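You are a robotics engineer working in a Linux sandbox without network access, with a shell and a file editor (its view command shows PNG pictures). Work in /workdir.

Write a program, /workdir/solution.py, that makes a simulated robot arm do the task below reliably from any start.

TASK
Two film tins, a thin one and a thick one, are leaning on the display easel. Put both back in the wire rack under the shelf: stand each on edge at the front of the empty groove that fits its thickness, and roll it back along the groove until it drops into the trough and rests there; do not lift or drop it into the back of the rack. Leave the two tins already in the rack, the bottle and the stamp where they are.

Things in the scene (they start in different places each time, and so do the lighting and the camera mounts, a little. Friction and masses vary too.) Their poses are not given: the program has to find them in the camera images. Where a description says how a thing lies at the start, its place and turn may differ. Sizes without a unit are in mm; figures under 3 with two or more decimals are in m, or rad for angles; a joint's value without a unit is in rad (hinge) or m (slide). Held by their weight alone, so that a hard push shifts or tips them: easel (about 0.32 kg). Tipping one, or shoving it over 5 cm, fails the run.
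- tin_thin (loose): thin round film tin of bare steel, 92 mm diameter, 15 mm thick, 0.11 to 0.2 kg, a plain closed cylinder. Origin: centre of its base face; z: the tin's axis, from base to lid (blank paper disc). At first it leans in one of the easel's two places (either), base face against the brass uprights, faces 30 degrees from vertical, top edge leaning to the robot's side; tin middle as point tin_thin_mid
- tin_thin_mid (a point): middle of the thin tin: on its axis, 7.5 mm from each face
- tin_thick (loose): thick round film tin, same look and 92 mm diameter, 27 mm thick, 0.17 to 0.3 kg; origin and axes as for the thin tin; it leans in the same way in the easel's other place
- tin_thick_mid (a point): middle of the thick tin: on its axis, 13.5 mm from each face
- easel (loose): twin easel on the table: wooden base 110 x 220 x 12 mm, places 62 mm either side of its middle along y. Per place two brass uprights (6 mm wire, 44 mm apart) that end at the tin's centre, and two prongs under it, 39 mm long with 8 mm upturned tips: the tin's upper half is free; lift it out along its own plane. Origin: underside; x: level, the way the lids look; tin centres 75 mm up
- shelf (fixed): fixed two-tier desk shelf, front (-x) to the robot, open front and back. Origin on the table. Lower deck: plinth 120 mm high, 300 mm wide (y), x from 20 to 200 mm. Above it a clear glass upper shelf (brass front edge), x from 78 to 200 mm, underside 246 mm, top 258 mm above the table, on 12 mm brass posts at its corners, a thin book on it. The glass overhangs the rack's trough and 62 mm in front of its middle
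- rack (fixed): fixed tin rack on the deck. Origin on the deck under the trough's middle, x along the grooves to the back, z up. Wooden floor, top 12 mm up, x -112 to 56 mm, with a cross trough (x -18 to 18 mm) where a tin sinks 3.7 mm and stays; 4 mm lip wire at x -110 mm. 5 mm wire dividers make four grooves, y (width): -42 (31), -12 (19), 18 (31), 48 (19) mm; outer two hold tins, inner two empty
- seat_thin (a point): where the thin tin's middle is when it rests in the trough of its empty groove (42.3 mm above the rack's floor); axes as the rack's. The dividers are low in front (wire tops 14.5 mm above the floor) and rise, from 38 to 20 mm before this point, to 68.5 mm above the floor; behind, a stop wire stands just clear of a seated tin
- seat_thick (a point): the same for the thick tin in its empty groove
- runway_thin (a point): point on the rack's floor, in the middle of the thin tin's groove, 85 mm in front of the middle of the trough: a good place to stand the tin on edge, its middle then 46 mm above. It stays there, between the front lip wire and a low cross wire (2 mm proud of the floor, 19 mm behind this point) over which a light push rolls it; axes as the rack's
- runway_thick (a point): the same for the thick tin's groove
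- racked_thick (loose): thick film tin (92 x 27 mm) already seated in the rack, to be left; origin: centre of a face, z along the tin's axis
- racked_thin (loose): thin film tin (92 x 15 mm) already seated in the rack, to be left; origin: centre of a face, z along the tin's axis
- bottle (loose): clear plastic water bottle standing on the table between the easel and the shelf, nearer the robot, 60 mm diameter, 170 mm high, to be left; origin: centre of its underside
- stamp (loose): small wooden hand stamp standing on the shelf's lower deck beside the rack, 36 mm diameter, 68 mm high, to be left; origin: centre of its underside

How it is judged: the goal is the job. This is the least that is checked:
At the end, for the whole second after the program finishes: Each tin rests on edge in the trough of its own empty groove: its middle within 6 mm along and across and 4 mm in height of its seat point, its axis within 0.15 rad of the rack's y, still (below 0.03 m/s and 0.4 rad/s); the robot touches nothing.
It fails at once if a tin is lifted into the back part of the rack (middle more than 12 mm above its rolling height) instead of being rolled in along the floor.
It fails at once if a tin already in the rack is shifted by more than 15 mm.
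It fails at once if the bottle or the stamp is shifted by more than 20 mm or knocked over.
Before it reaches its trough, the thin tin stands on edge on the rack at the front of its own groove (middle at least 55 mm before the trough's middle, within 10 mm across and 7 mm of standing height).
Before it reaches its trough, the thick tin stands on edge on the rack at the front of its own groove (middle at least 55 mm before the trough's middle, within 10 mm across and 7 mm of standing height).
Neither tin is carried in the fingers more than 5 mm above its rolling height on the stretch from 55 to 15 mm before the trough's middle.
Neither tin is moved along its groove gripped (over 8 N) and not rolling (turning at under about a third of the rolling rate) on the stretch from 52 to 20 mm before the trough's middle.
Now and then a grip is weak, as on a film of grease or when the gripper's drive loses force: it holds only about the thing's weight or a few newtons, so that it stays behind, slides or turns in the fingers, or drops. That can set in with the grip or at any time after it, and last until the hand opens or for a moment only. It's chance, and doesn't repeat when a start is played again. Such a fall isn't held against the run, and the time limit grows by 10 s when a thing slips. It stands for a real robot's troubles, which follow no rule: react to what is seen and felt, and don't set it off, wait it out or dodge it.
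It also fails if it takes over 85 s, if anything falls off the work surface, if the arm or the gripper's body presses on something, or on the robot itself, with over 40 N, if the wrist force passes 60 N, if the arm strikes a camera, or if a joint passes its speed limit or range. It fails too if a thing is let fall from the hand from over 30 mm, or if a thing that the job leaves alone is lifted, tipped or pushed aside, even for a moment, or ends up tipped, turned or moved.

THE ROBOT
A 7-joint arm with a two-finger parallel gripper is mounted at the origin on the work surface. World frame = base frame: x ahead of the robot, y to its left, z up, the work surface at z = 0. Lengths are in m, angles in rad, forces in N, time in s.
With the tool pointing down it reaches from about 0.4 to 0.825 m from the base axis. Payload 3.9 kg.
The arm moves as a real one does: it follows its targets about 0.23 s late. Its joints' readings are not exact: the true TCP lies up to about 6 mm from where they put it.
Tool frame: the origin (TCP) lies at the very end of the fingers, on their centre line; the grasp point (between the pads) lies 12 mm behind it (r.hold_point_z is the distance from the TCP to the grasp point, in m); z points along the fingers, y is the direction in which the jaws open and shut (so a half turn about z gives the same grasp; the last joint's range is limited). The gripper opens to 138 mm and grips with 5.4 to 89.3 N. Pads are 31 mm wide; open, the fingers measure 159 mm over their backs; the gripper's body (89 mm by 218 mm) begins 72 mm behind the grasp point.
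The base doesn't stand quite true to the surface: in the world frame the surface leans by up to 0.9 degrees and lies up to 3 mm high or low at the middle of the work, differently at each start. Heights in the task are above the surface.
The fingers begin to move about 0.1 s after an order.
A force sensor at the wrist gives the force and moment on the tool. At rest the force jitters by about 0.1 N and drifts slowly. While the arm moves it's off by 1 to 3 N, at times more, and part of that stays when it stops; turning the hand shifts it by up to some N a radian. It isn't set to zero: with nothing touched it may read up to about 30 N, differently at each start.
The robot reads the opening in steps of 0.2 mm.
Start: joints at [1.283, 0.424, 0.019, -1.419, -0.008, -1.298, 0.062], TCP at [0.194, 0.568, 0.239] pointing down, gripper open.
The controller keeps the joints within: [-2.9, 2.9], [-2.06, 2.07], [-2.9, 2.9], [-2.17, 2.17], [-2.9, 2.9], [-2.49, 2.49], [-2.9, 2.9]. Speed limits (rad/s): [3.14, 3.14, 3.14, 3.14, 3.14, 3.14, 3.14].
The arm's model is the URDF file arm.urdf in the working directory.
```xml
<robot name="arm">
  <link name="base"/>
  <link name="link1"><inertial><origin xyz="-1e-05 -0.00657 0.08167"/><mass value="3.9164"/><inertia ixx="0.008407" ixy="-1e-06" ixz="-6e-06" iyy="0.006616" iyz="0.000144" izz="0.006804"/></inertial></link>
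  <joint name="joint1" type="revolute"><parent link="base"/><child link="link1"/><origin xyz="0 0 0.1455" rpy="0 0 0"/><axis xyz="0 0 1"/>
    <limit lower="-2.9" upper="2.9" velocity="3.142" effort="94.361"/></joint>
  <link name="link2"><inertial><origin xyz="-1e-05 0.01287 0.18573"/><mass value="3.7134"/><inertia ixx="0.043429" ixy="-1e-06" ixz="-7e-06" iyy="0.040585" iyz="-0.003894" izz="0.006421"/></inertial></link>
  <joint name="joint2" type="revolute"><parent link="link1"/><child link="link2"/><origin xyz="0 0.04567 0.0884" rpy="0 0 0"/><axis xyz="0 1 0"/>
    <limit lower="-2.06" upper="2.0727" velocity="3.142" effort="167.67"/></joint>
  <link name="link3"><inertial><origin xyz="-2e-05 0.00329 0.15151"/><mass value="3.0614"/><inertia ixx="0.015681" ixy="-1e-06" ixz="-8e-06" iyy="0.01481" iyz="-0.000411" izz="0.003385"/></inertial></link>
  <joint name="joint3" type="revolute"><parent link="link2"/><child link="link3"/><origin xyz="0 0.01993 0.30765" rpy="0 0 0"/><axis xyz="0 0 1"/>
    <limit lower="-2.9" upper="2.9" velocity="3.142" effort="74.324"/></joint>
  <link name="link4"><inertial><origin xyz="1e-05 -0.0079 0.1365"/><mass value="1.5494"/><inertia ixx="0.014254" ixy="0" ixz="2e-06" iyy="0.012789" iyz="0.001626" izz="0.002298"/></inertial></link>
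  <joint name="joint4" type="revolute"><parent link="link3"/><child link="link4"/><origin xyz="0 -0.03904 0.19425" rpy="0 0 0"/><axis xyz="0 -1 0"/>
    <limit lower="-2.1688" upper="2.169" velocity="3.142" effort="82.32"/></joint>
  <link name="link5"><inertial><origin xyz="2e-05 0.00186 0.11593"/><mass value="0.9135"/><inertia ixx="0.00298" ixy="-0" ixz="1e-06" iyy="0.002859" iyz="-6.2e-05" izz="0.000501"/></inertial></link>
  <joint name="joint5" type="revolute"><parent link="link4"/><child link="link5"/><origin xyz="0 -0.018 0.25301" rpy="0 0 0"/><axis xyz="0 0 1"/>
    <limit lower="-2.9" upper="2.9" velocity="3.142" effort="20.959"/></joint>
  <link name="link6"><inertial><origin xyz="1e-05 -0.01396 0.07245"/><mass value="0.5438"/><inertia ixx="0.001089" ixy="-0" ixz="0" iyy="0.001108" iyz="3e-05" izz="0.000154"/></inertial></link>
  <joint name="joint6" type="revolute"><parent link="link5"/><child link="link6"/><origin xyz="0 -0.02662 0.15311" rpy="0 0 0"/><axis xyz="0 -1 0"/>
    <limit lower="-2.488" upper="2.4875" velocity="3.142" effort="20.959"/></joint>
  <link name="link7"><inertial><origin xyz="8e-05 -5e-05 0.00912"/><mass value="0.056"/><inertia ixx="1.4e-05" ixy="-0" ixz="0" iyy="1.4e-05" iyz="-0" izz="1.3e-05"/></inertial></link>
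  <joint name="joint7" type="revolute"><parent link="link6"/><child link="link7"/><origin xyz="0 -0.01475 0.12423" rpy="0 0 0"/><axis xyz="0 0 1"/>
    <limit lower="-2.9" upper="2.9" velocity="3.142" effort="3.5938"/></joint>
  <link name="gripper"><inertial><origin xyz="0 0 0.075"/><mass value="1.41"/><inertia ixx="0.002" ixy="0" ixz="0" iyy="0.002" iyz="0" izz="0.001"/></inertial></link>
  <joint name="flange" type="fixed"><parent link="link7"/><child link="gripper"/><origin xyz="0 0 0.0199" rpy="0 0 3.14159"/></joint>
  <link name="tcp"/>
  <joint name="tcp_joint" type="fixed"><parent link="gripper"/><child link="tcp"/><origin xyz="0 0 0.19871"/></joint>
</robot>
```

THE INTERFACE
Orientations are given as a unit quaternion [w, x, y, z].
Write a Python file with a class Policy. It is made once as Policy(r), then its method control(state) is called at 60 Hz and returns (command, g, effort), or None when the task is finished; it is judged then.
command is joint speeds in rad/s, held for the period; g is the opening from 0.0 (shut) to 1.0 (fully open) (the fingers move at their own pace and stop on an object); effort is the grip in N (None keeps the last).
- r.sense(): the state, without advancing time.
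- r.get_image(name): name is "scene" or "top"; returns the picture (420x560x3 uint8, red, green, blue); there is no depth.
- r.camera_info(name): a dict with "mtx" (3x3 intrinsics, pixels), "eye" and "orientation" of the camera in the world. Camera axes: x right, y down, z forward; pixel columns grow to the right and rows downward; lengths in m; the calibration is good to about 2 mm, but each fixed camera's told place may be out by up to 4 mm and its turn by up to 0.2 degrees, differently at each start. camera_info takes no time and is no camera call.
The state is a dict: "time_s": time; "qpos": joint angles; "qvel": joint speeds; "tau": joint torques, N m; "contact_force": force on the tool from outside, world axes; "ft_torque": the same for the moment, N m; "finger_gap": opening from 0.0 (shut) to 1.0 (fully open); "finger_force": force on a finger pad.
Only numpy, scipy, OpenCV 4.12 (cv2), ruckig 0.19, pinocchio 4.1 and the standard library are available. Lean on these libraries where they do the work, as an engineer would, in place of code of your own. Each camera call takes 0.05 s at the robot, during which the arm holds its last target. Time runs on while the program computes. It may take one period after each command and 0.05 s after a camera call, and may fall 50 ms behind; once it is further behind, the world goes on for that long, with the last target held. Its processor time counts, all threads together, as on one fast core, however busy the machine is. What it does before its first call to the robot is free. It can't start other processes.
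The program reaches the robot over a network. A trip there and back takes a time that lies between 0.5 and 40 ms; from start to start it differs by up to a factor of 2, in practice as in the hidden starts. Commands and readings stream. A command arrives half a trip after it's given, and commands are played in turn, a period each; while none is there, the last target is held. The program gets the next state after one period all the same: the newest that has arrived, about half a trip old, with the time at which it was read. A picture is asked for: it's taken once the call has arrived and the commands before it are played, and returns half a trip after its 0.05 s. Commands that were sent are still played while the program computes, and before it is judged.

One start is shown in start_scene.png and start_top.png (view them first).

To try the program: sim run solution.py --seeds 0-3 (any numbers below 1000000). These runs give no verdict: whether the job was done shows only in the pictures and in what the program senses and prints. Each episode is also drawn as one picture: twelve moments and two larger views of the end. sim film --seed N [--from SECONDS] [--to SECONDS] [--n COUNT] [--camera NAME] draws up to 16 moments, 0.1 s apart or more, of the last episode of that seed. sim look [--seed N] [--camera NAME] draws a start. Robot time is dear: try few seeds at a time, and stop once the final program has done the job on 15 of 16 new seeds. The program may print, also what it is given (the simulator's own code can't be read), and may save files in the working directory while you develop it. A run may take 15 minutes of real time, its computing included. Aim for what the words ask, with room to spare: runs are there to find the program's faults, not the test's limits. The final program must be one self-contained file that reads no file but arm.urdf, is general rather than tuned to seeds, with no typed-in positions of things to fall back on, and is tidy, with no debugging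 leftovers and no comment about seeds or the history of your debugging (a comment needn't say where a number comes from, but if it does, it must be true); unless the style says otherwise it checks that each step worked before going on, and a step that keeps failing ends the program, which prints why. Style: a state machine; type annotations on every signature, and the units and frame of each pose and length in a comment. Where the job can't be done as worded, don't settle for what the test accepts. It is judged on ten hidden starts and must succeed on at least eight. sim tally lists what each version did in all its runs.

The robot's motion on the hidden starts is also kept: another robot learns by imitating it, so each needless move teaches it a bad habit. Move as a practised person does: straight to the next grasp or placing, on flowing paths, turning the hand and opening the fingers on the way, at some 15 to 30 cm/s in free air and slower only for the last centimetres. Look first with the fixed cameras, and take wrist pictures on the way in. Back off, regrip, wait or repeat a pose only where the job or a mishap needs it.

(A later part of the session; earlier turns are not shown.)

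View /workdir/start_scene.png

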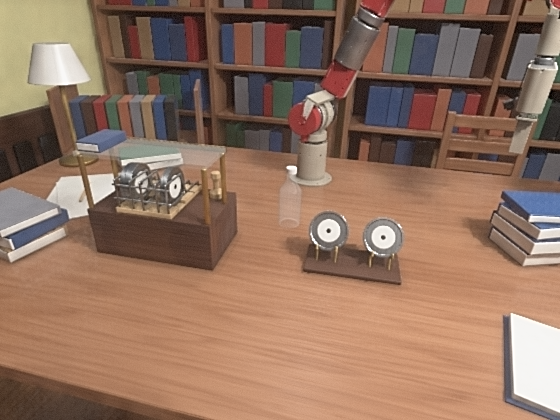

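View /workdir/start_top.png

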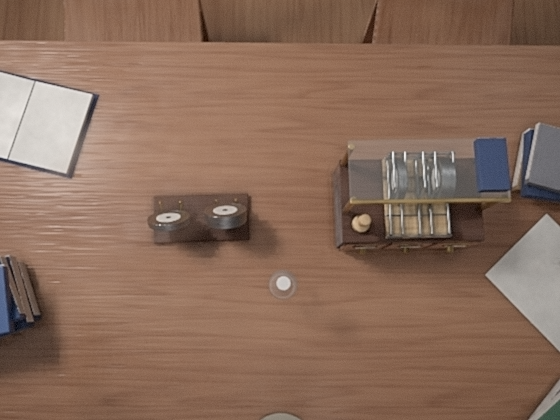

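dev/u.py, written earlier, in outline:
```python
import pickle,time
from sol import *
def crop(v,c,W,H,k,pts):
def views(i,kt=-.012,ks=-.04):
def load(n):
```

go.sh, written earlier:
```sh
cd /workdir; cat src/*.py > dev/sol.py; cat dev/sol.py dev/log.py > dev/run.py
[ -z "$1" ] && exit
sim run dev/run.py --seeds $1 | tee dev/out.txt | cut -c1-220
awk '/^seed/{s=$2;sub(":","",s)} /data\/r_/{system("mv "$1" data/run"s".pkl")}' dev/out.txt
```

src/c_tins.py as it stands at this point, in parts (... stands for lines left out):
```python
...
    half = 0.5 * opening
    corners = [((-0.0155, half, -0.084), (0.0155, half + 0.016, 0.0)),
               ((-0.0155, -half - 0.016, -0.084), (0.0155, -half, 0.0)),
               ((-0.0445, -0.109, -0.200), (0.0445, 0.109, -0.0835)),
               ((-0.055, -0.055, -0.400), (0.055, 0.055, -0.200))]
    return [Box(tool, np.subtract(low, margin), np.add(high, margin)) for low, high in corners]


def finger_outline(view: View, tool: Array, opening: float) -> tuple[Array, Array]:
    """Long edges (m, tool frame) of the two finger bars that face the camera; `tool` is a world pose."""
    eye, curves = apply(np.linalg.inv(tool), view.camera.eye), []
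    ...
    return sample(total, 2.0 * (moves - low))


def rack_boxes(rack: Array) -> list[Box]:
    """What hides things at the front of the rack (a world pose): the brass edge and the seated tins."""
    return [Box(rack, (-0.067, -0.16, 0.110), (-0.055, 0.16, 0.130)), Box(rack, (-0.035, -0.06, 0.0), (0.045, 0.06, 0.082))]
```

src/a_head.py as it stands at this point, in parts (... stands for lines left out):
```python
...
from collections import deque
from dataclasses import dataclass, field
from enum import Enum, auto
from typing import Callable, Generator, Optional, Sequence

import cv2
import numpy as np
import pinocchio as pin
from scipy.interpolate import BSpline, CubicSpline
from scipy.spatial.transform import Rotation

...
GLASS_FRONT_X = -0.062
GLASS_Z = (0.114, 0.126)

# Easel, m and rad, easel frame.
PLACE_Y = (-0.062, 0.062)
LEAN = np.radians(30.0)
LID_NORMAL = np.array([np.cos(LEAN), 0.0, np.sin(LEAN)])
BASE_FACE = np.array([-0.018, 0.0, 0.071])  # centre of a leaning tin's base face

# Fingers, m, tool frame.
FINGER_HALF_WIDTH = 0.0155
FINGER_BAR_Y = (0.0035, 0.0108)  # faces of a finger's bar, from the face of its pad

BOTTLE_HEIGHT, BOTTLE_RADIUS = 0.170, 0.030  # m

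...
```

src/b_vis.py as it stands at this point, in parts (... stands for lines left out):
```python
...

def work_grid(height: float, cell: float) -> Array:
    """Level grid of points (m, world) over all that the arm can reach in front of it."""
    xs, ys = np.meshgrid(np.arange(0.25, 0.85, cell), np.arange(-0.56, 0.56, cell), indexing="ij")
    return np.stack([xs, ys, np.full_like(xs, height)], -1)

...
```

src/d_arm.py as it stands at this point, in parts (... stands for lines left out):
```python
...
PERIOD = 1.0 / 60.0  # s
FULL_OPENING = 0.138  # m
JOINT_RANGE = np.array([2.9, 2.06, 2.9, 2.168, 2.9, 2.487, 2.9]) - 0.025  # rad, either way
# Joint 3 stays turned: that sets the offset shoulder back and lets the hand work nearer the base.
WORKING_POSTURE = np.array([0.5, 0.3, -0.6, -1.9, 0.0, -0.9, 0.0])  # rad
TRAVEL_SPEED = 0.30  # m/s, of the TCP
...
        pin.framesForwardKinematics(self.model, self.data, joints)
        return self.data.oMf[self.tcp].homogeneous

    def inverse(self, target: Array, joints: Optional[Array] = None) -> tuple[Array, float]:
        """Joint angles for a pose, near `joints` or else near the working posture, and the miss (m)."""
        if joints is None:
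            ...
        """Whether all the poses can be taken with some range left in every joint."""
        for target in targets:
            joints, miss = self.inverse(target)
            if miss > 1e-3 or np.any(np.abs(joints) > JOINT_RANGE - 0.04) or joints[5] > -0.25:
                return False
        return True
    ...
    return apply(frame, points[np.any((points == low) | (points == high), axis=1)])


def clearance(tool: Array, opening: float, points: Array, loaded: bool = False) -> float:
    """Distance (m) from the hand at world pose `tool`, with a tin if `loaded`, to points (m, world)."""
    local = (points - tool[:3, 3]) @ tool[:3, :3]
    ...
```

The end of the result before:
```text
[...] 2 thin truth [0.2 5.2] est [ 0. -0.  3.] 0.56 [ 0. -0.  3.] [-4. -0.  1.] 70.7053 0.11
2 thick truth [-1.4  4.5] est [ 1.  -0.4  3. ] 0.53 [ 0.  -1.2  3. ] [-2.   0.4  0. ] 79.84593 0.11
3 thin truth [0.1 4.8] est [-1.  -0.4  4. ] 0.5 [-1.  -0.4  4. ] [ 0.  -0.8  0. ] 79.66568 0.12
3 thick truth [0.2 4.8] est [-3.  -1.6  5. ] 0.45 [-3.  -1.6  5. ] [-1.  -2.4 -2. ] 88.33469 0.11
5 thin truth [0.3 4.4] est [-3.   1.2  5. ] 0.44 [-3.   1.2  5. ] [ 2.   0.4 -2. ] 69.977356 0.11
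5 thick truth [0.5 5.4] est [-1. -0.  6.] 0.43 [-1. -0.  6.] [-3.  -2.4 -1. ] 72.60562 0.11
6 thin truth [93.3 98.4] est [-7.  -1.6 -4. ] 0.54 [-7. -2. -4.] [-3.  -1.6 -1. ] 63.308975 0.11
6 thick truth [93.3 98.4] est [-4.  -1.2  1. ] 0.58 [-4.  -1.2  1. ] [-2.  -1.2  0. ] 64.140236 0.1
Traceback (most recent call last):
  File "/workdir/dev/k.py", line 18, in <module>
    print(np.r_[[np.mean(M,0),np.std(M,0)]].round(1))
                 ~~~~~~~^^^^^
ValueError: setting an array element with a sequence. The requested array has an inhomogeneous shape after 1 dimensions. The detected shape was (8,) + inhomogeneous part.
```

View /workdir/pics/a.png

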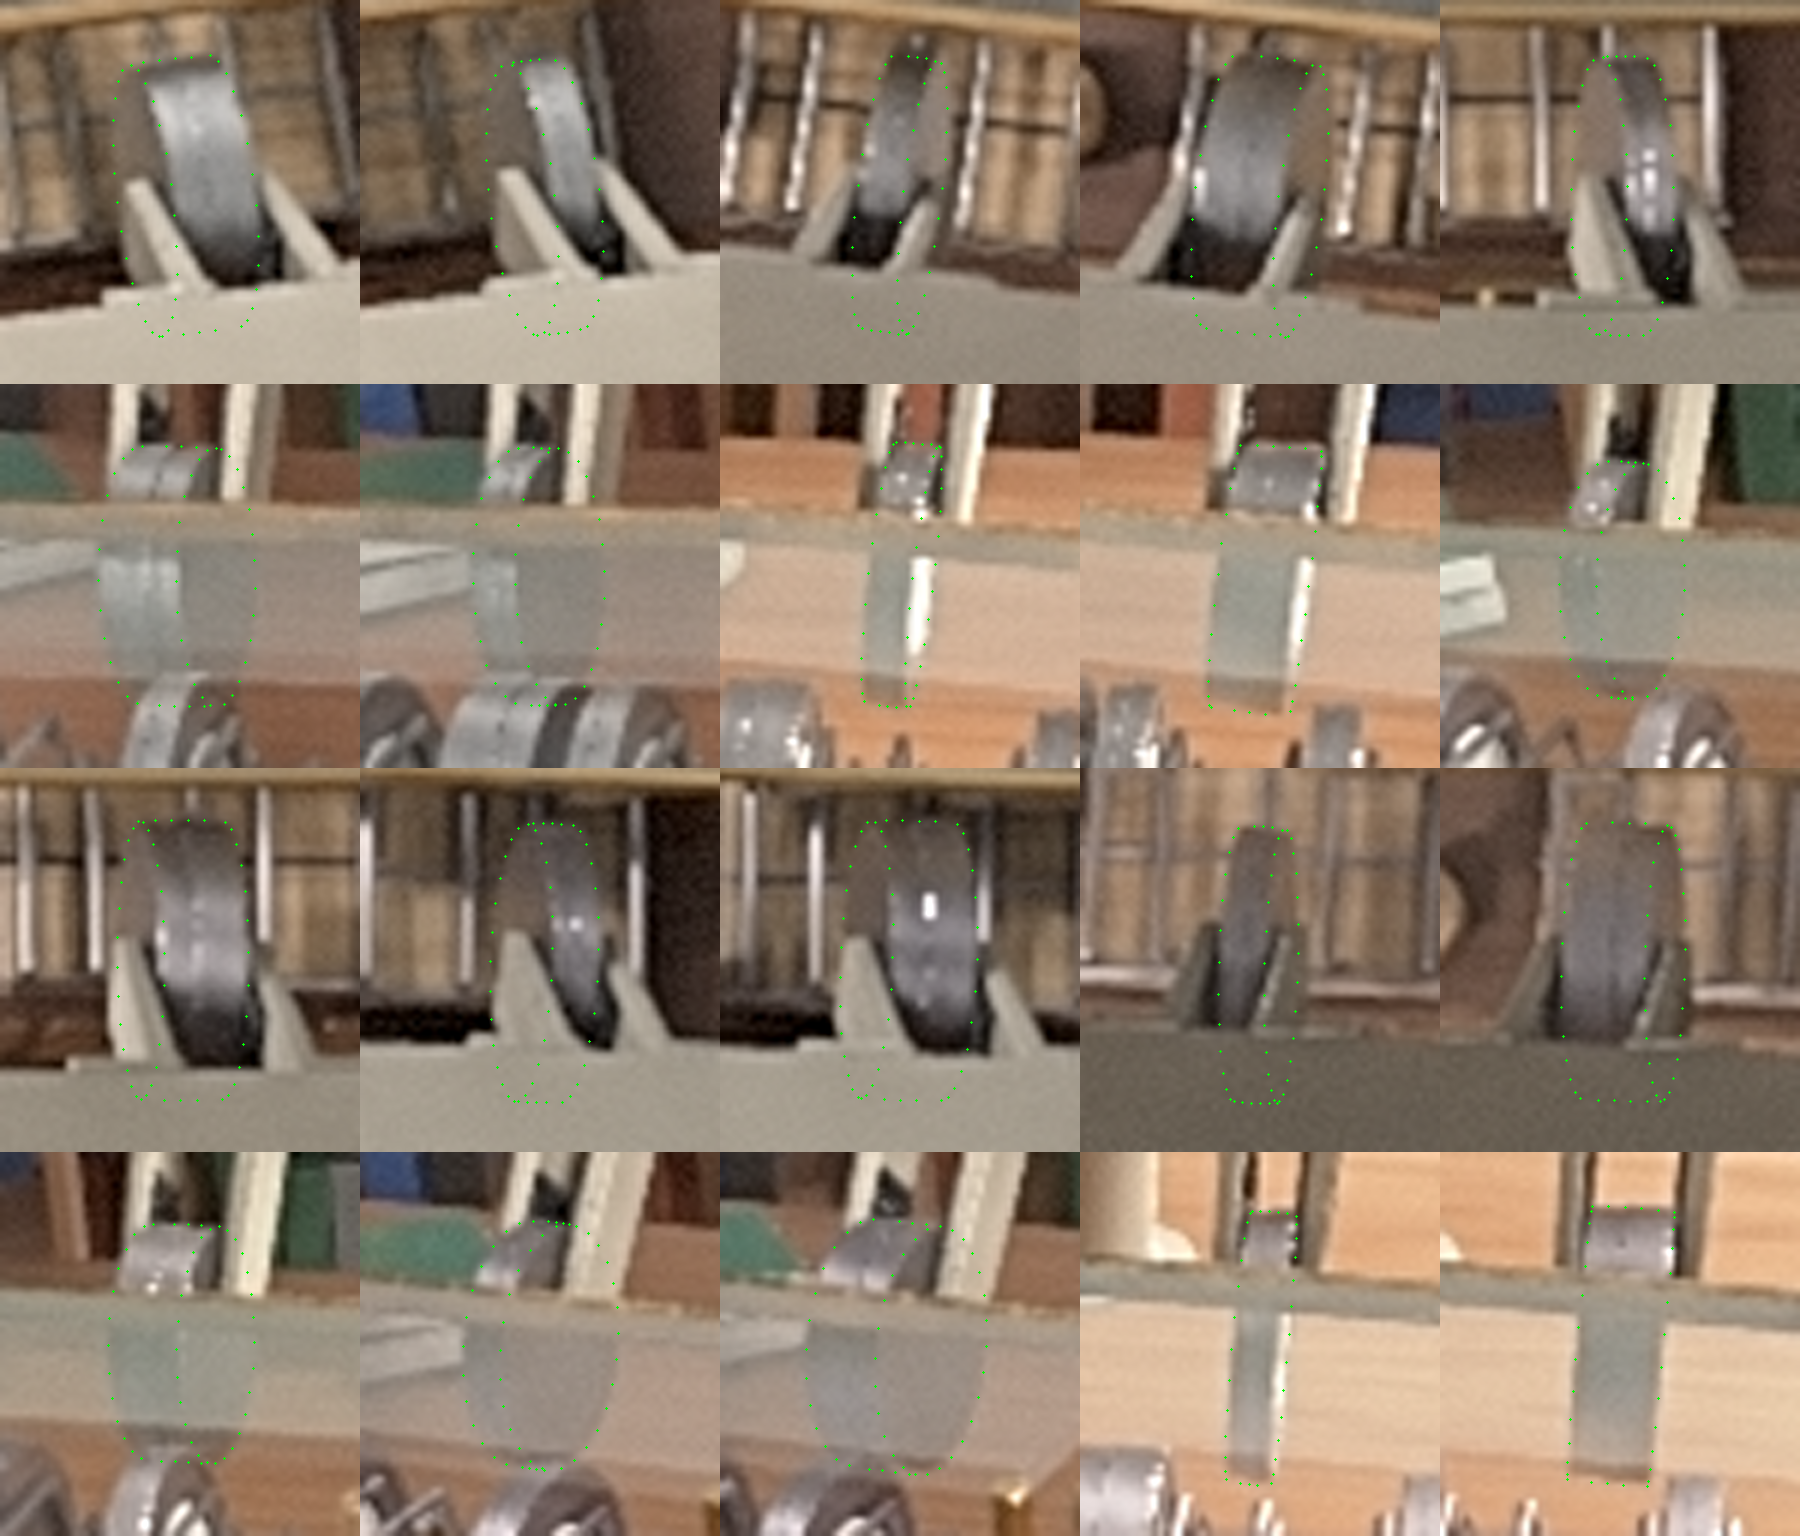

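```bash
cd /workdir; python3 - <<'E'
import re
c=open('src/c_tins.py').read()
a=c.index("def finger_outline");b=c.index("def match");c=c[:a]+c[b:]
c=c[:c.index("def rack_boxes")]+'''def best_offset(views: Sequence[View], empty: Sequence[View], tin: Array, kind: str, boxes: Sequence[Box],
                offsets: Array, pull: float = 0.0) -> tuple[Array, float]:
    """The world pose `tin` moved by the best matching of `offsets` (m, world), and the strength of the match."""
    edges = [visible(view, tin, tin_outline(view, tin, kind, label=False), boxes) for view in views]
    score = sum(match(edge, tin, offsets, before) for edge, before in zip(edges, empty))
    best = np.argmax(score - pull * np.log1p((offsets ** 2).sum(-1) / 0.006 ** 2))
    return shifted(tin, offsets.reshape(-1, 3)[best]), float(score.flat[best] / max(sum(len(e.points) for e in edges), 40))


def lattice(frame: Array, reach: Sequence[float], step: Sequence[float]) -> Array:
    """Grid of offsets (m, world) up to `reach` either way along the axes of a world pose."""
    axes = [np.arange(-r, r + 0.5 * s, s) for r, s in zip(reach, step)]
    return np.stack(np.meshgrid(*axes, indexing="ij"), -1) @ frame[:3, :3].T


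def rack_boxes(rack: Array) -> list[Box]:
    """What hides things at the front of the rack (a world pose): the brass edge and the seated tins."""
    return [Box(rack, (-0.067, -0.16, 0.110), (-0.055, 0.16, 0.130)),
            Box(rack, (-0.035, -0.06, 0.0), (0.045, 0.06, 0.064))]


def find_in_groove(views: Sequence[View], empty: Sequence[View], rack: Array, kind: str,
                   hand: list[Box]) -> Optional[float]:
    """Where (m, rack x) a tin stands in its groove, if it does; `rack` is a world pose."""
    offsets, found = lattice(rack, (0.014, 0.002, 0.002), (0.001, 0.0005, 0.001)), []
    for x, z in ((RUNWAY_X, RADIUS), (-0.057, RADIUS), (-0.029, RADIUS), (0.0, SEAT_Z)):
        tin = rack @ pose(np.eye(3), (x, GROOVE_Y[kind], z))
        found.append(best_offset(views, empty, tin, kind, hand + rack_boxes(rack), offsets))
    tin, strength = max(found, key=lambda item: item[1])
    print("groove", np.round([f[1] for f in found], 2), apply(np.linalg.inv(rack), tin[:3, 3]))  #DBG
    return float(apply(np.linalg.inv(rack), tin[:3, 3])[0]) if strength > 0.30 else None


def upright(axis: Array, middle: Array) -> Array:
    """World pose of a tin with its middle (m) and axis (world), its y and z turned as far up as they go."""
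    y = axis if axis[2] >= 0.0 else -axis
    x = unit(np.cross(y, Z + 1e-6 * X))
    return pose(np.column_stack([x, y, np.cross(x, y)]), middle)


def fit_tin(views: Sequence[View], tin: Array, kind: str, boxes: Sequence[Box], turning: float) -> tuple[Array, float]:
    """World pose of a tin near world pose `tin`, turned by about `turning` rad, and the quality of the fit."""
    quality = 0.0
    for reaches in ((6, 5, 4), (3, 2, 2)):
        edges = [visible(view, tin, tin_outline(view, tin, kind, label=False), boxes) for view in views]
        if sum(len(edge.points) for edge in edges) < 45:
            return tin, 0.0
        tin, quality = fit(tin, edges, (0.005, 0.005, 0.005, turning, 0.0, turning), reaches)
    return upright(tin[:3, 1], tin[:3, 3]), quality


def find_fallen_tin(views: Sequence[View], empty: Sequence[View], rack: Array, kind: str,
                    arm: list[Box]) -> Optional[Array]:
    """World pose of a tin lying anywhere on the table or the deck where `empty` shows none."""
    top, grid = views[0], work_grid(0.015, 0.004)
    local = apply(np.linalg.inv(rack), grid)
    on_deck = (local[..., 0] > -0.12) & (local[..., 0] < 0.06) & (np.abs(local[..., 1]) < 0.15)
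    grid[on_deck] += FLOOR_HEIGHT * Z
    greyer = np.clip(top.at(top.grey - empty[0].grey, grid), 0.0, 0.1)
    greyer[on_deck & (local[..., 0] > -0.045)] = 0.0
    for box in arm + rack_boxes(rack):
        greyer[box.hides(grid.reshape(-1, 3), top.camera.eye).reshape(greyer.shape)] = 0.0
    score = cv2.GaussianBlur(greyer, (0, 0), 6.0) - cv2.GaussianBlur(greyer, (0, 0), 18.0)
    axes = [Z] + [turn(heading * Z) @ turn(tilt * Y) @ Z for tilt, span in ((0.35, 360), (0.9, 360), (1.57, 180))
                  for heading in np.radians(np.arange(0, span, span / 8))]
    offsets = lattice(np.eye(4), (0.024, 0.024, 0.012), (0.002,) * 3)
    best, best_quality = None, 0.45
    for cell in peaks_of(score, 3, 18):
        if score[cell] < 0.006 or best_quality > 0.6:
            break
        for axis in axes:
            height = RADIUS * np.hypot(axis[0], axis[1]) + 0.5 * THICKNESS[kind] * axis[2]
            tin = upright(axis, grid[cell] + (height - 0.010) * Z)
            tin, strength = best_offset(views, empty, tin, kind, arm + shelf_boxes(rack), offsets)
            tin, quality = fit_tin(views, tin, kind, arm + shelf_boxes(rack), 0.1)
            if strength > 0.3 and quality > best_quality:
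                best, best_quality = tin, quality
                print("fallen", score[cell], strength, quality, tin[:3, 3], tin[:3, 1])  #DBG
            if best_quality > 0.72:
                break
    return best


'''
c=c.replace("def find_in_groove",'''def shelf_boxes(rack: Array) -> list[Box]:
    """The same and the plinth."""
    return rack_boxes(rack) + [Box(rack, (-0.12, -0.155, -FLOOR_HEIGHT), (0.06, 0.155, -0.016))]


def find_in_groove''')
open('src/c_tins.py','w').write(c)
h=open('src/a_head.py').read()
h=re.sub("FINGER_BAR_Y.*\n","",h).replace("# Fingers, m, tool frame.\nFINGER_HALF_WIDTH = 0.0155\n\n","FINGER_HALF_WIDTH = 0.0155  # m, along the tool's x\n").replace(", field","").replace(", CubicSpline","").replace("import Callable","import Any, Callable")
open('src/a_head.py','w').write(h)
s=open('src/b_vis.py').read().replace("np.arange(0.25, 0.85, cell)","np.arange(0.20, 0.85, cell)")
open('src/b_vis.py','w').write(s)
s=open('src/d_arm.py').read()
s=s[:s.index("def clearance")]+'''def clearance(tool: Array, opening: float, points: Array, held: Optional[Array] = None) -> float:
    """Distance (m, at most 0.05) from points (m, world) to the hand at world pose `tool` and to a
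    tin at pose `held` (tool frame)."""
    local = (points - tool[:3, 3]) @ tool[:3, :3]
    local = local[(np.abs(local[:, 0]) < 0.12) & (np.abs(local[:, 1]) < 0.16) & (local[:, 2] < 0.13)]
    gaps = [np.linalg.norm(local - np.clip(local, box.low, box.high), axis=1) for box in hand_boxes(tool, opening)]
    if held is not None:
        x, y, z = ((local - held[:3, 3]) @ held[:3, :3]).T
        gaps.append(np.hypot(np.maximum(np.hypot(x, z) - RADIUS, 0.0), np.maximum(np.abs(y) - 0.014, 0.0)))
    return float(np.min(gaps, initial=0.05))


def route(arm: Arm, start: Array, leave: list[Array], arrive: list[Array], room: Callable[[Array], float]) -> Optional[Array]:
    """Joint path from `start` by way of the poses `leave` and `arrive` (tool, world), arched between
    them no higher than it takes to keep `room` (m, for a tool pose) to spare."""
    first = leave[-1] if leave else arm.forward(start)
    lowest = min(first[2, 3], arrive[0][2, 3])
    at_start, at_end = room(arm.forward(start)) - 0.004, room(arrive[-1]) - 0.004
    for wanted in (0.028, 0.012):  # m
        for height in np.arange(lowest, 0.50, 0.025):  # m, world
            arch = [raised(blend(first, arrive[0], share), height) for share in (0.12, 0.88)]
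            path = arm.path(start, leave[:-1] + arch + arrive[1:])
            tools = [arm.forward(joints) for joints in path[::2]]
            gone = np.cumsum([0.0] + [np.linalg.norm((b - a)[:3, 3]) for a, b in zip(tools, tools[1:])])
            needed = np.minimum(wanted, np.minimum(at_start + 0.15 * gone, at_end + 0.15 * (gone[-1] - gone)))
            if all(room(tools[i]) >= needed[i] for i in np.argsort(np.abs(gone - 0.5 * gone[-1]))):
                print("route", wanted, round(height, 3), round(max(t[2, 3] for t in tools), 3))  #DBG
                return path
    return None


'''
s=s.replace("joints[5] > -0.25","joints[5] > -0.33")
s=s.replace("    def inverse(",'''    def boxes(self, joints: Array) -> list[Box]:
        """Boxes round the upper arm and the forearm."""
        self.forward(joints)
        return [Box(self.data.oMi[joint].homogeneous, (-0.07, -0.09, -0.07), (0.07, 0.08, length))
                for joint, length in ((2, 0.56), (4, 0.45))]

    def inverse(''',1)
s=s.replace("# Joint 3 stays","START_TARGET = np.array([1.283, 0.424, 0.019, -1.419, -0.008, -1.298, 0.062])  # rad, held until the first command\n# Joint 3 stays")
open('src/d_arm.py','w').write(s)
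E
cat > src/e_pol.py <<'E'
# ---------------------------------------------------------------------------- the job

GRIP_FORCE, TOUCH_FORCE = 45.0, 6.0  # N
TIP_TO_MIDDLE = 0.015  # m, from the fingertips to the middle of a tin held by its faces
HOVER = (-0.115, 0.030)  # m: rack x, and lift above standing, at which a held tin is looked at
BEHIND_TIN = RADIUS + 0.016  # m, from a standing tin's middle to where the fingers can shut
MAX_TRIES = 5  # of any one state, for any one tin


class State(Enum):
    SURVEY = auto()  # find the rack, the easel, the tins and the bottle
    CHOOSE = auto()  # take on the next tin
    PICK = auto()  # grip it by its faces
    CARRY = auto()  # lift it out and bring it over its groove
    STAND = auto()  # lower it until it stands, and let go
    ROLL = auto()  # roll it back with the shut fingertips
    CHECK = auto()  # see where in its groove it is
    SEARCH = auto()  # find it after it has slipped
    RESTORE = auto()  # lean a fallen tin on the easel again, so that its faces can be gripped
    LEAVE = auto()
    DONE = auto()


class Failure(Exception):
    """The job can't go on; the message says why."""


class Slipped(Exception):
    """The tin has left the fingers."""


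Motion = Generator[None, None, Any]  # yields once per control period
Step = Generator[None, None, State]  # the same, and returns the next state


def pitched(pitch: float) -> Array:
    """Tool rotation, jaws along y, fingers `pitch` rad from straight down towards x (of the parent frame)."""
    return turn(-pitch * Y) @ turn(np.pi * X)


def backed(tool: Array, distance: float) -> Array:
    """A world pose of the tool drawn back along its fingers by `distance` (m)."""
    return shifted(tool, -distance * tool[:3, 2])


class Policy:
    """The state machine. Each state is a generator that sets the targets for one period at a time."""

    def __init__(self, r: Any) -> None:
        self.arm = Arm()
        self.robot = r
        self.cameras = {site: [Camera(r.camera_info(name), k) for name, k in DISTORTION.items()]
                        for site in ("rack", "easel")}
        self.now = r.sense()
        self.joints = START_TARGET.copy()  # rad, the target last sent
        self.opening, self.effort = FULL_OPENING, GRIP_FORCE  # m, N
        self.forces: deque[Array] = deque(maxlen=30)  # N, world, newest last
        self.pictures: list[Array] = []
        self.empty: list[View] = []  # the views before anything moved
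        self.rack = self.easel = self.tin = np.eye(4)  # world poses; `tin` is where the present tin was last seen
        self.places: dict[str, float] = {}  # m, easel y, of the tins not yet taken on
        self.free_places: list[float] = []  # m, easel y
        self.fixtures = self.bottle = np.zeros((0, 3))  # m, world: points to keep clear of
        self.kind = ""
        self.held: Optional[Array] = None  # pose of the tin in the tool frame
        self.held_gap = 0.0  # m
        self.pitch = 0.0  # rad, of the hand that stands the tin
        self.groove_y = 0.0  # m, rack y at which the joint readings put the hand when it is over the groove
        self.along = RUNWAY_X  # m, rack x of the standing tin
        self.tries: dict[State, int] = {}
        self.state = State.SURVEY
        self.steps = self.run()

    def control(self, state: dict) -> Optional[tuple[Array, float, float]]:
        self.now = state
        self.forces.append(np.array(state["contact_force"]))
        before = self.joints
        try:
            next(self.steps)
        except StopIteration:
            return None
        speeds = (self.joints - before) / PERIOD
        speeds /= max(1.0, np.abs(speeds).max() / (1.3 * JOINT_SPEED))
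        self.joints = before + speeds * PERIOD
        return speeds, self.opening / FULL_OPENING, self.effort

    def run(self) -> Motion:
        steps = {State.SURVEY: self.survey, State.CHOOSE: self.choose, State.PICK: self.pick,
                 State.CARRY: self.carry, State.STAND: self.stand, State.ROLL: self.roll, State.CHECK: self.check,
                 State.SEARCH: self.search, State.RESTORE: self.restore, State.LEAVE: self.leave}
        while self.state is not State.DONE:
            try:
                self.tries[self.state] = self.tries.get(self.state, 0) + 1
                if self.tries[self.state] > MAX_TRIES:
                    raise Failure(f"{MAX_TRIES} tries with the {self.kind} tin didn't work")
                self.state = yield from steps[self.state]()
            except Slipped:
                print(f"The {self.kind} tin slipped from the fingers in {self.state.name}.")
                self.held, self.state = None, State.SEARCH
            except Failure as failure:
                print(f"Stopped in {self.state.name}: {failure}.")
                return

    # ---- senses

    @property
    def tool(self) -> Array:
        """World pose of the tool, by the joint readings."""
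        return self.arm.forward(np.array(self.now["qpos"]))

    @property
    def aim(self) -> Array:
        """World pose that the tool was last sent to."""
        return self.arm.forward(self.joints)

    @property
    def gap(self) -> float:
        """Opening of the fingers, m."""
        return self.now["finger_gap"] * FULL_OPENING

    def force(self, periods: int = 3) -> Array:
        """Mean force on the tool (N, world) over the last periods, with the sensor's offset."""
        return np.mean(list(self.forces)[-periods:], 0)

    def lost(self) -> bool:
        return self.held is not None and self.gap < self.held_gap - 0.006

    def held_middle(self, tool: Array) -> Array:
        """Middle (m, rack frame) of the held tin for a world pose of the tool."""
        return (np.linalg.inv(self.rack) @ tool @ self.held)[:3, 3]

    def look(self) -> None:
        self.pictures = [self.robot.get_image(name) for name in DISTORTION]

    def views(self, site: str) -> list[View]:
        """The last pictures, with the cameras as they were matched at the rack or at the easel."""
        return [View(camera, picture) for camera, picture in zip(self.cameras[site], self.pictures)]

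    def own_boxes(self) -> list[Box]:
        return hand_boxes(self.tool, self.gap, 0.002) + self.arm.boxes(np.array(self.now["qpos"]))

    def obstacles(self) -> Array:
        """Points (m, world) on everything but the present tin and the easel."""
        tins = [block(self.easel @ leaning_tin(kind, y), (-RADIUS, -0.014, -0.03), (RADIUS, 0.014, 0.04))
                for kind, y in self.places.items()]
        return np.concatenate([self.fixtures, self.bottle, *tins])

    # ---- motions

    def wait(self, seconds: float, until: Callable[[], bool] = lambda: False) -> Motion:
        """Hold the targets until a condition is met, for `seconds` at most; returns whether it was."""
        for _ in range(int(seconds / PERIOD)):
            if self.lost():
                raise Slipped
            if until():
                return True
            yield
        return False

    def settle(self, distance: float) -> Motion:
        """Let the arm come within `distance` (m) of its target."""
        yield from self.wait(0.6, lambda: np.linalg.norm((self.aim - self.tool)[:3, 3]) < distance)

    def give_way(self, offset: Array) -> Motion:
        """Stop pressing: bring the target back to where the tool is, plus `offset` (m, world)."""
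        target = self.arm.inverse(shifted(self.tool, offset), np.array(self.now["qpos"]))[0]
        for self.joints in np.linspace(self.joints, target, 4)[1:]:
            yield

    def follow(self, path: Array, speed: Callable[[Array, Array], Array], opening: Optional[float] = None,
               until: Callable[[], bool] = lambda: False) -> Motion:
        """Run along a joint path, setting the fingers to `opening` (m) on the way; returns whether `until` cut it short."""
        targets = self.arm.timed(path, speed)
        for i, self.joints in enumerate(targets):
            if opening is not None and i > 0.35 * len(targets):
                self.opening = opening
            yield
            if self.lost():
                for tick in i + np.cumsum(np.linspace(1.0, 0.0, 14)):
                    self.joints = np.array([np.interp(tick, np.arange(len(targets)), angles) for angles in targets.T])
                    yield
                raise Slipped
            if until():
                return True
            if np.linalg.norm(self.force() - self.forces[0]) > 25.0:
                yield from self.give_way(0.005 * unit(self.force() - self.forces[0]))
                raise Failure("the hand ran into something")
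        return False

    def travel(self, leave: list[Array], arrive: list[Array], speed: Callable[[Array, Array], Array],
               opening: Optional[float] = None) -> Motion:
        """Go through free air by way of world poses of the tool, opening to `opening` (m) on the way."""
        points, gaps = self.obstacles(), {self.gap, opening or self.gap}
        path = route(self.arm, self.joints, leave, arrive,
                     lambda tool: min(clearance(tool, gap, points, self.held) for gap in gaps))
        if path is None:
            raise Failure("there is no clear path")
        yield from self.follow(path, speed, opening)

    def way_out(self) -> list[Array]:
        """World poses that take the empty hand clear of the rack or the easel, if it is at one."""
        start = self.aim
        x, y, z = apply(np.linalg.inv(self.rack), start[:3, 3])
        if x > -0.13 and abs(y) < 0.1 and z < GLASS_Z[1]:
            return [shifted(start, self.rack[:3, :3] @ offset) for offset in ([-0.03, 0, 0.012], [-0.07, 0, 0.04])]
        return [backed(start, 0.04), backed(start, 0.08)] if start[2, 3] < 0.13 else []

    def grip(self, width: float) -> Motion:
        """Close gently, then firmly; returns whether something `width` (m) wide is firmly held."""
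        self.opening, self.effort = 0.0, 15.0
        yield from self.wait(1.0, lambda: self.now["finger_force"] > 8.0 and self.gap < width + 0.004)
        self.effort = GRIP_FORCE
        firm = yield from self.wait(0.4, lambda: self.now["finger_force"] > 0.6 * GRIP_FORCE
                                    and abs(self.gap - width) < 0.003)
        self.held_gap = self.gap
        if not firm:
            print(f"No firm grip on the {self.kind} tin: {1e3 * self.gap:.0f} mm, {self.now['finger_force']:.0f} N.")
        return firm

    def release(self, opening: float) -> Motion:
        """Open the fingers to `opening` (m)."""
        self.held, self.opening = None, opening
        if not (yield from self.wait(1.5, lambda: self.gap > opening - 0.008)):
            raise Failure("the fingers don't open")

    # ---- poses

    def face_grasp(self, opening: float) -> Array:
        """World pose of the tool that grips the tin's faces, swung about its axis no more than need be."""
        points, options = self.obstacles(), []
        sign = np.sign(self.tin[:3, 1] @ (np.sign(self.easel[1, 3] - self.rack[1, 3]) * X - 0.7 * Y))
        for swing in np.radians(sorted(range(-45, 46, 5), key=abs)):
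            up, jaws = self.tin[:3, :3] @ turn(swing * Y) @ Z, sign * self.tin[:3, 1]
            grasp = pose(np.column_stack([np.cross(up, jaws), jaws, -up]),
                         self.tin[:3, 3] + (TIP_TO_MIDDLE + 0.010 * abs(swing)) * up)
            poses = [grasp, backed(grasp, 0.05), shifted(grasp, 0.05 * self.tin[:3, 2])]
            if self.arm.reaches(*poses):
                room = min(clearance(tool, opening, points) for tool in poses)
                if room > 0.025:
                    print("swing", np.degrees(swing), room)  #DBG
                    return grasp
                options.append((room, grasp))
        room, grasp = max(options, key=lambda item: item[0], default=(0.0, None))
        print("tight", room)  #DBG
        if room < 0.005:
            raise Failure(f"there is no room to grip the {self.kind} tin")
        return grasp

    def rim_grasp(self, opening: float) -> tuple[Array, Array]:
        """World poses of the tool that grip a lying tin across its rim, and that then lean it on the easel."""
        points, options = self.obstacles(), []
        stands = [block(self.easel, (-0.022, y - 0.025, 0.0), (0.040, y + 0.025, 0.07)) for y in PLACE_Y]
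        base = block(self.easel, (-0.055, -0.11, 0.0), (0.055, 0.11, 0.008))
        crowded = np.concatenate([points, base, *stands])
        for slant in np.radians([30.0, 45.0]):
            corner = pose(pitched(slant), (0.003 - 0.5 * THICKNESS[self.kind]) * Z)  # lid side up, z along the axis
            for heading in np.radians(np.arange(0, 360, 15)):
                tin = self.tin @ pose(turn(heading * Y), np.zeros(3))
                tool = tin @ pose(np.column_stack([-Z, -X, Y]), np.zeros(3)) @ corner @ pose(np.eye(3), FINGER_HALF_WIDTH * X)
                for grasp in (tool, tool @ pose(turn(np.pi * Z), np.zeros(3))):
                    room = min(clearance(shifted(grasp, h * Z), opening, crowded) for h in (0.008, 0.05))
                    if room < 0.004 or not self.arm.reaches(grasp, shifted(grasp, 0.06 * Z)):
                        continue
                    for y in self.free_places:
                        lean = self.easel @ leaning_tin(self.kind, y) @ pose(np.eye(3), 0.004 * Y) @ np.linalg.inv(tin) @ grasp
                        if clearance(lean, opening, points) > 0.008 and self.arm.reaches(lean):
                            swept = np.abs(self.arm.inverse(lean)[0] - self.arm.inverse(grasp)[0]).max()
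                            options.append((min(room, 0.02) - 0.003 * swept - 0.05 * abs(grasp[2, 1]) - 0.01 * slant, grasp, lean))
        if not options:
            raise Failure(f"the {self.kind} tin lies where the hand can't grip it")
        return max(options, key=lambda item: item[0])[1:]

    def holding(self, x: float, lift: float, aside: float = 0.0) -> Array:
        """World pose of the tool with the tin at rack `x`, `lift` above standing, `aside` of its groove (all m)."""
        middle = self.rack @ pose(pitched(self.pitch), (x, GROOVE_Y[self.kind] + aside, RADIUS + lift))
        return middle @ pose(np.eye(3), -self.held[:3, 3])

    def pushing(self, x: float, z: float, pitch: float) -> Array:
        """World pose of the tool with the fingertips' leading edge over the groove at `x`, `z` (m, rack frame)."""
        return self.rack @ pose(pitched(pitch), (x, self.groove_y, z)) @ pose(np.eye(3), -FINGER_HALF_WIDTH * X)

    def push_angles(self, x: float) -> tuple[float, float]:
        """For a tin at rack `x` (m): how far above level the fingertips touch its rim, and the hand's pitch (rad).

        The touch point climbs as the rim does, so that the fingers' friction doesn't brake the rolling.
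        """
        for pitch in np.radians(np.arange(30, 5, -3)):
            start = self.pushing(RUNWAY_X - BEHIND_TIN, 0.035, pitch)
            if self.arm.reaches(start) and clearance(start, 0.05, self.bottle) > 0.02:
                break
        share = np.clip((x + 0.088) / 0.078, 0.0, 1.0)
        return np.radians(-14.0 + 54.0 * share), pitch + share * (np.radians(38.0) - pitch)

    def behind_tin(self) -> Array:
        """World pose of the tool from which the standing tin is rolled."""
        angle, pitch = self.push_angles(self.along)
        return self.pushing(self.along - BEHIND_TIN, RADIUS * (1.0 + np.sin(angle)), pitch)

    # ---- states

    def survey(self) -> Step:
        yield
        self.look()
        self.empty, views = self.views("rack"), self.views("easel")
        self.rack, rack_quality = find_rack(*self.empty)
        self.easel, self.places, easel_quality = find_easel(*views)
        if min(rack_quality, easel_quality) < 0.3:
            print(f"No clear sight of the {'rack' if rack_quality < easel_quality else 'easel'}.")
            return State.SURVEY
        cap = find_bottle(views[0], self.easel, self.rack)
        print("survey %.2f %.2f" % (rack_quality, easel_quality), self.rack[:3, 3], self.easel[:3, 3], cap)  #DBG
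        if cap is None:
            print("No clear sight of the bottle.")
            return State.SURVEY
        ring = circle(BOTTLE_RADIUS, 0.0, 12)[0][:, [0, 2, 1]]
        self.bottle = np.concatenate([cap + ring - depth * Z for depth in np.arange(0.0, BOTTLE_HEIGHT, 0.02)])
        self.fixtures = np.concatenate([block(self.rack, low, high) for low, high in SHELF_BLOCKS])
        return State.CHOOSE

    def choose(self) -> Step:
        """The tin further from the shelf goes first, which makes room for the hand at the other."""
        yield from ()
        if not self.places:
            return State.LEAVE
        if self.kind:
            views = self.views("easel")
            self.easel, quality = fit_easel(*views, self.easel, self.places)
            print("easel", quality)  #DBG
        else:
            quality = 1.0
        self.kind = max(self.places, key=lambda k: abs(apply(self.easel, self.places[k] * Y)[1] - self.rack[1, 3]))
        self.free_places.append(self.places.pop(self.kind))
        self.tin = self.easel @ leaning_tin(self.kind, self.free_places[-1])
        self.groove_y, self.tries = GROOVE_Y[self.kind], {}
        return State.PICK if quality > 0.35 else State.SEARCH

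    def pick(self) -> Step:
        opening = THICKNESS[self.kind] + 0.036
        grasp = self.face_grasp(opening)
        if np.linalg.norm((self.aim - grasp)[:3, 3]) < 0.12:
            yield from self.release(max(opening, self.opening))
        if np.abs(self.aim - grasp)[:3, :3].max() < 0.2 and np.linalg.norm((self.aim - grasp)[:3, 3]) < 0.07:
            yield from self.follow(self.arm.path(self.joints, [grasp]), easing(0.1, 0.05), opening)
        else:
            arrive = [backed(grasp, distance) for distance in (0.11, 0.06, 0.03, 0.0)]
            yield from self.travel(self.way_out(), arrive, easing(0.15, 0.06), opening)
        yield from self.settle(0.004)
        if not (yield from self.grip(THICKNESS[self.kind])):
            yield from self.release(opening)
            return State.SEARCH
        self.held = np.linalg.inv(grasp) @ self.tin
        return State.CARRY

    def carry(self) -> Step:
        for self.pitch in np.radians(np.arange(38, 15, -2)):
            if self.arm.reaches(self.holding(*HOVER), self.holding(-0.095, 0.0)):
                break
        leave = [shifted(self.aim, distance * self.tin[:3, 2]) for distance in (0.03, 0.06, 0.10)]
        yield from self.travel(leave, [self.holding(-0.145, 0.07), self.holding(-0.130, 0.05), self.holding(*HOVER)],
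                               easing(0.07, 0.07))
        yield from self.settle(0.002)
        return State.STAND

    def sight_held_tin(self) -> Motion:
        """Correct the pose of the tin in the hand by where the cameras see it against the rack."""
        before = self.tool
        self.look()
        yield
        tool = blend(before, self.tool, 0.5)
        expected = tool @ self.held
        tin, strength = best_offset(self.views("rack"), self.empty, expected, self.kind,
                                    self.own_boxes() + rack_boxes(self.rack),
                                    lattice(self.rack, (0.034, 0.010, 0.034), (0.001, 0.0004, 0.001)), pull=2.0)
        print("seen", 1e3 * (tin - expected)[:3, 3] @ self.rack[:3, :3], round(strength, 2))  #DBG
        if strength > 0.3:
            self.held = np.linalg.inv(tool) @ tin
        return strength > 0.3

    def lower(self, aside: float) -> Motion:
        """Lower the tin towards its runway, `aside` (m, rack y) of the groove, yielding to the dividers.

        Returns the force (N, rack axes) that stopped it, or None if nothing did.
        """
        rest = self.force(10)
        x, y, z = self.held_middle(self.aim)
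        lift = top = z - RADIUS
        sent = y - GROOVE_Y[self.kind]
        speed = 0.0  # m/s
        while lift > -0.012:
            push = (self.force() - rest) @ self.rack[:3, :3]
            _, across, height = self.held_middle(self.tool) - (0.0, GROOVE_Y[self.kind], RADIUS)
            if self.lost():
                raise Slipped
            if push[2] > (3.0 if height < 0.005 else 6.0) or np.linalg.norm(push) > 12.0:
                return push
            if height < 0.018:
                aside += 0.004 * PERIOD * np.clip(push[1] - np.clip(push[1], -0.7, 0.7), -1.5, 1.5)
            sent += np.clip(2.0 * aside - across - sent, -0.02 * PERIOD, 0.02 * PERIOD)
            speed = min(speed + 0.3 * PERIOD, 0.02 + 1.2 * max(lift - 0.016, 0.0))
            lift -= speed * PERIOD
            share = np.clip((top - lift) / max(top - 0.003, 0.006), 0.0, 1.0)
            self.joints = self.arm.inverse(self.holding(x + share * (RUNWAY_X - x), lift, sent), self.joints)[0]
            yield
        return None

    def stand(self) -> Step:
        if not (yield from self.sight_held_tin()):
            yield from self.wait(0.1)
            return State.STAND
        side = 0.0
        for shift in (0.0, 0.003, -0.003, 0.006, -0.006):  # m, rack y: where to try if a divider is in the way
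            push = yield from self.lower(side * shift)
            print("touch", 1e3 * (self.held_middle(self.tool) - (RUNWAY_X, GROOVE_Y[self.kind], RADIUS)), push)  #DBG
            yield from self.give_way(0.0005 * Z)
            if push is None or abs(self.held_middle(self.tool)[2] - RADIUS) > 0.005:
                yield from self.sight_held_tin()
            x, _, z = self.held_middle(self.tool)
            if z < RADIUS + 0.005 and abs(x - RUNWAY_X) < 0.012:
                break
            side = side or (1.0 if push is None else np.sign(push[1]))
            yield from self.follow(self.arm.path(self.joints, [self.holding(-0.108, 0.024)]), easing(0.05, 0.05))
            yield from self.settle(0.002)
        else:
            raise Failure(f"the {self.kind} tin won't go down into its groove")
        _, self.groove_y, height = apply(np.linalg.inv(self.rack), apply(self.tool, FINGER_HALF_WIDTH * X))
        self.along = RUNWAY_X
        yield from self.release(THICKNESS[self.kind] + 0.020)
        clear = self.pushing(RUNWAY_X - RADIUS, height - 0.005, self.push_angles(RUNWAY_X)[1])
        yield from self.follow(self.arm.path(self.joints, [clear, self.behind_tin()]), easing(0.10, 0.10))
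        yield from self.settle(0.007)
        return State.CHECK

    def check(self) -> Step:
        self.look()
        yield
        along = find_in_groove(self.views("rack"), self.empty, self.rack, self.kind, self.own_boxes())
        if along is None:
            return State.SEARCH
        self.along = along
        return State.CHOOSE if abs(along) < 0.008 else State.ROLL

    def roll(self) -> Step:
        tip = apply(np.linalg.inv(self.rack), apply(self.aim, FINGER_HALF_WIDTH * X))
        start = self.behind_tin()
        if abs(tip[1] - self.groove_y) > 0.01 or tip[2] > 0.09:
            yield from self.travel(self.way_out(), [backed(start, 0.08), backed(start, 0.04), start], easing(0.15, 0.08))
        elif tip[0] > self.along - RADIUS - 0.006:
            yield from self.follow(self.arm.path(self.joints, [start]), easing(0.10, 0.10))
        yield from self.settle(0.007)
        self.opening, self.effort = 0.0, TOUCH_FORCE
        if not (yield from self.wait(1.0, lambda: self.gap < THICKNESS[self.kind] - 0.003)):
            yield from self.release(THICKNESS[self.kind] + 0.020)
            yield from self.follow(self.arm.path(self.joints, [shifted(self.aim, -0.01 * self.rack[:3, 0])]), easing(0.05, 0.05))
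            return State.CHECK
        poses = []
        for x in np.linspace(min(self.along, -0.025), -0.012, 6):  # m, rack x of the tin's middle
            angle, pitch = self.push_angles(x)
            poses.append(self.pushing(x - RADIUS * np.cos(angle), RADIUS * (1.0 + np.sin(angle)), pitch))
        rest = self.force(10)
        if (yield from self.follow(self.arm.path(self.joints, poses), lambda gone, left: np.clip(1.2 * gone, 0.05, 0.09),
                                   until=lambda: np.linalg.norm(self.force() - rest) > 10.0)):
            print(f"The {self.kind} tin is stuck in its groove.")
            yield from self.give_way(-0.005 * self.rack[:3, 0])
        yield from self.settle(0.004)
        return State.CHECK

    def sight_loose_tin(self) -> Optional[Array]:
        """World pose of the present tin, on the easel or wherever it fell, from the last pictures."""
        views, boxes = self.views("easel"), self.own_boxes()
        tin, quality = max((fit_tin(views, self.easel @ leaning_tin(self.kind, y), self.kind, boxes + shelf_boxes(self.rack), 0.02)
                            for y in self.free_places), key=lambda item: item[1])
        print("on easel", quality, tin[:3, 3], tin[:3, 1])  #DBG
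        return tin if quality > 0.42 else find_fallen_tin(self.views("rack"), self.empty, self.rack, self.kind, boxes)

    def search(self) -> Step:
        yield from self.settle(0.004)
        last = None
        for attempt in range(6):
            self.look()
            yield
            if self.tries.get(State.CARRY) and find_in_groove(self.views("rack"), self.empty, self.rack, self.kind, self.own_boxes()) is not None:
                return State.CHECK
            tin = self.sight_loose_tin()
            if tin is not None and last is not None and np.linalg.norm((tin - last)[:3, 3]) < 0.004:
                self.tin = tin
                return State.PICK if tin[2, 1] < 0.72 else State.RESTORE
            if tin is None and attempt < 4:
                side = np.sign(self.aim[1, 3]) * (-1.0 if attempt else 1.0)
                lookout = pose(turn(side * Z), np.zeros(3)) @ pose(pitched(0.0), (0.5, 0.0, 0.33))
                yield from self.travel(self.way_out(), [lookout, lookout], easing(0.15, 0.15))
                yield from self.settle(0.004)
            last = tin
        raise Failure(f"the {self.kind} tin is nowhere to be seen at rest")

    def touch_down(self, target: Array, threshold: float) -> Motion:
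        """Move slowly towards a world pose until the force rises by `threshold` (N); returns whether it did."""
        yield from self.settle(0.003)
        rest = self.force(6)
        return (yield from self.follow(self.arm.path(self.joints, [target]), lambda gone, left: np.full_like(gone, 0.02),
                                       until=lambda: np.linalg.norm(self.force() - rest) > threshold))

    def restore(self) -> Step:
        opening = 2.0 * RADIUS + 0.024
        grasp, lean = self.rim_grasp(opening)
        yield from self.travel(self.way_out(), [shifted(grasp, h * Z) for h in (0.15, 0.09, 0.04, 0.010)],
                               easing(0.15, 0.05), opening)
        if (yield from self.touch_down(shifted(grasp, -0.016 * Z), 4.0)):
            yield from self.give_way(0.002 * Z)
        yield from self.wait(0.2)
        print("rim", (self.tool - grasp)[:3, 3])  #DBG
        if not (yield from self.grip(2.0 * RADIUS)):
            yield from self.release(opening)
            yield from self.follow(self.arm.path(self.joints, [shifted(grasp, 0.12 * Z)]), easing(0.1, 0.1))
            return State.SEARCH
        self.held = np.linalg.inv(grasp) @ self.tin
        up = (self.easel @ leaning_tin(self.kind, 0.0))[:3, 2]
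        yield from self.travel([shifted(grasp, h * Z) for h in (0.05, 0.12, 0.18)],
                               [shifted(lean, d * up) for d in (0.13, 0.08, 0.04, 0.014)], easing(0.07, 0.04))
        if (yield from self.touch_down(shifted(lean, -0.008 * up), 2.5)):
            yield from self.give_way(0.0005 * up)
        print("lean", (self.tool - lean)[:3, 3])  #DBG
        yield from self.release(opening - 0.006)
        yield from self.follow(self.arm.path(self.joints, [backed(lean, 0.04), shifted(backed(lean, 0.05), 0.05 * Z)]),
                               easing(0.08, 0.15))
        return State.SEARCH

    def leave(self) -> Step:
        yield from self.follow(self.arm.path(self.joints, self.way_out() or [backed(self.aim, 0.02)]), easing(0.15, 0.15))
        print("Both tins rest in the trough.")
        return State.DONE
E
python3 - <<'E'
h=open('/workdir/src/a_head.py').read()
h=h.replace("\n# Easel, m and","""SHELF_BLOCKS = (((-0.065, -0.16, -0.132), (0.060, 0.16, 0.128)),  # everything under the glass
                ((-0.050, -0.16, 0.126), (0.060, -0.07, 0.148)),  # the book
                ((-0.135, -0.16, -0.132), (-0.065, 0.16, -0.010)),  # the plinth's front with its knobs
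                ((-0.112, -0.066, -0.010), (-0.065, 0.066, 0.012)),  # the rack's front
                ((-0.120, 0.08, -0.010), (-0.065, 0.145, 0.058)))  # the side of the deck with the stamp

# Easel, m and""")
open('/workdir/src/a_head.py','w').write(h)
E
sed -i 's/((-0.0445, -0.109, -0.200), (0.0445, 0.109, -0.0835))/((-0.060, -0.112, -0.220), (0.036, 0.112, -0.0835))/' src/c_tins.py
sh dev/go.sh; cat > dev/g.py <<'E'
from u import *
for n in (1,2,3,5,6):
    d,V,rack=load(n)
    for k in (1,2,4,5,6,7,9,10):
        im=d['I'][k];print(n,im['state'],im['kind'],end=' ');find_in_groove(V(im),V(d['I'][0]),rack,im['kind'],hand_boxes(im['tool'],im['gap'],.002))
E
python3 dev/g.py
```

```text
1 PICK thick groove [0.15 0.14 0.15 0.16] [-0.01    0.0185  0.0403]
1 STAND thick groove [0.24 0.24 0.2  0.19] [-0.087  0.016  0.048]
1 ROLL thick groove [0.43 0.28 0.27 0.26] [-0.089   0.0165  0.046 ]
1 CHECK thick groove [0.12 0.31 0.42 0.54] [0.003  0.0165 0.0413]
1 PICK thin groove [0.26 0.23 0.25 0.27] [-0.01   -0.01    0.0403]
1 STAND thin groove [0.26 0.27 0.26 0.27] [-0.071  -0.0105  0.044 ]
1 ROLL thin groove [0.43 0.31 0.32 0.29] [-0.089 -0.01   0.045]
1 CHECK thin groove [0.18 0.41 0.46 0.57] [ 0.     -0.014   0.0403]
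2 PICK thin groove [0.3  0.27 0.27 0.28] [-0.097 -0.014  0.048]
2 STAND thin groove [0.46 0.37 0.29 0.24] [-0.094 -0.011  0.048]
2 ROLL thin groove [0.45 0.43 0.39 0.33] [-0.076 -0.013  0.047]
2 CHECK thin groove [0.09 0.41 0.49 0.51] [-0.005  -0.014   0.0403]
2 PICK thick groove [0.2  0.16 0.17 0.22] [0.009  0.016  0.0443]
2 STAND thick groove [0.37 0.35 0.29 0.26] [-0.099  0.018  0.048]
2 ROLL thick groove [0.49 0.39 0.31 0.32] [-0.089  0.018  0.044]
2 CHECK thick groove [0.07 0.3  0.46 0.52] [-0.001   0.018   0.0403]
3 PICK thin groove [0.16 0.17 0.17 0.18] [ 0.01   -0.01    0.0403]
3 STAND thin groove [0.23 0.22 0.22 0.19] [-0.097  -0.0115  0.048 ]
3 ROLL thin groove [0.42 0.29 0.3  0.27] [-0.079 -0.01   0.044]
3 CHECK thin groove [0.1  0.36 0.43 0.47] [ 0.001  -0.011   0.0433]
3 PICK thick groove [0.16 0.19 0.25 0.29] [0.01   0.0165 0.0443]
3 STAND thick groove [0.25 0.23 0.26 0.3 ] [0.011  0.0165 0.0433]
3 ROLL thick groove [0.42 0.34 0.34 0.34] [-0.081  0.02   0.045]
3 CHECK thick groove [0.17 0.46 0.51 0.52] [-0.      0.0185  0.0403]
5 PICK thin groove [0.18 0.16 0.16 0.18] [-0.079  -0.0105  0.046 ]
5 STAND thin groove [0.22 0.23 0.23 0.21] [-0.062 -0.013  0.048]
5 ROLL thin groove [0.48 0.3  0.29 0.26] [-0.081 -0.014  0.048]
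5 CHECK thin groove [0.11 0.31 0.38 0.46] [ 0.007  -0.013   0.0403]
5 PICK thick groove [0.16 0.18 0.21 0.28] [0.012  0.018  0.0403]
5 STAND thick groove [0.21 0.24 0.25 0.26] [0.009  0.018  0.0403]
5 ROLL thick groove [0.5  0.29 0.32 0.29] [-0.083   0.0165  0.046 ]
5 CHECK thick groove [0.15 0.31 0.4  0.48] [0.001  0.016  0.0423]
6 PICK thin groove [0.24 0.23 0.2  0.22] [-0.074 -0.014  0.044]
6 STAND thin groove [0.41 0.35 0.27 0.24] [-0.097  -0.0105  0.047 ]
6 ROLL thin groove [0.43 0.37 0.33 0.33] [-0.084 -0.014  0.046]
6 CHECK thin groove [0.13 0.41 0.42 0.42] [-0.031 -0.01   0.048]
6 PICK thick groove [0.24 0.21 0.2  0.24] [0.014  0.02   0.0413]
6 STAND thick groove [0.29 0.29 0.24 0.26] [-0.071   0.0175  0.044 ]
6 ROLL thick groove [0.29 0.25 0.25 0.27] [-0.099   0.0165  0.044 ]
6 CHECK thick groove [0.19 0.48 0.42 0.42] [-0.071  0.017  0.046]
```

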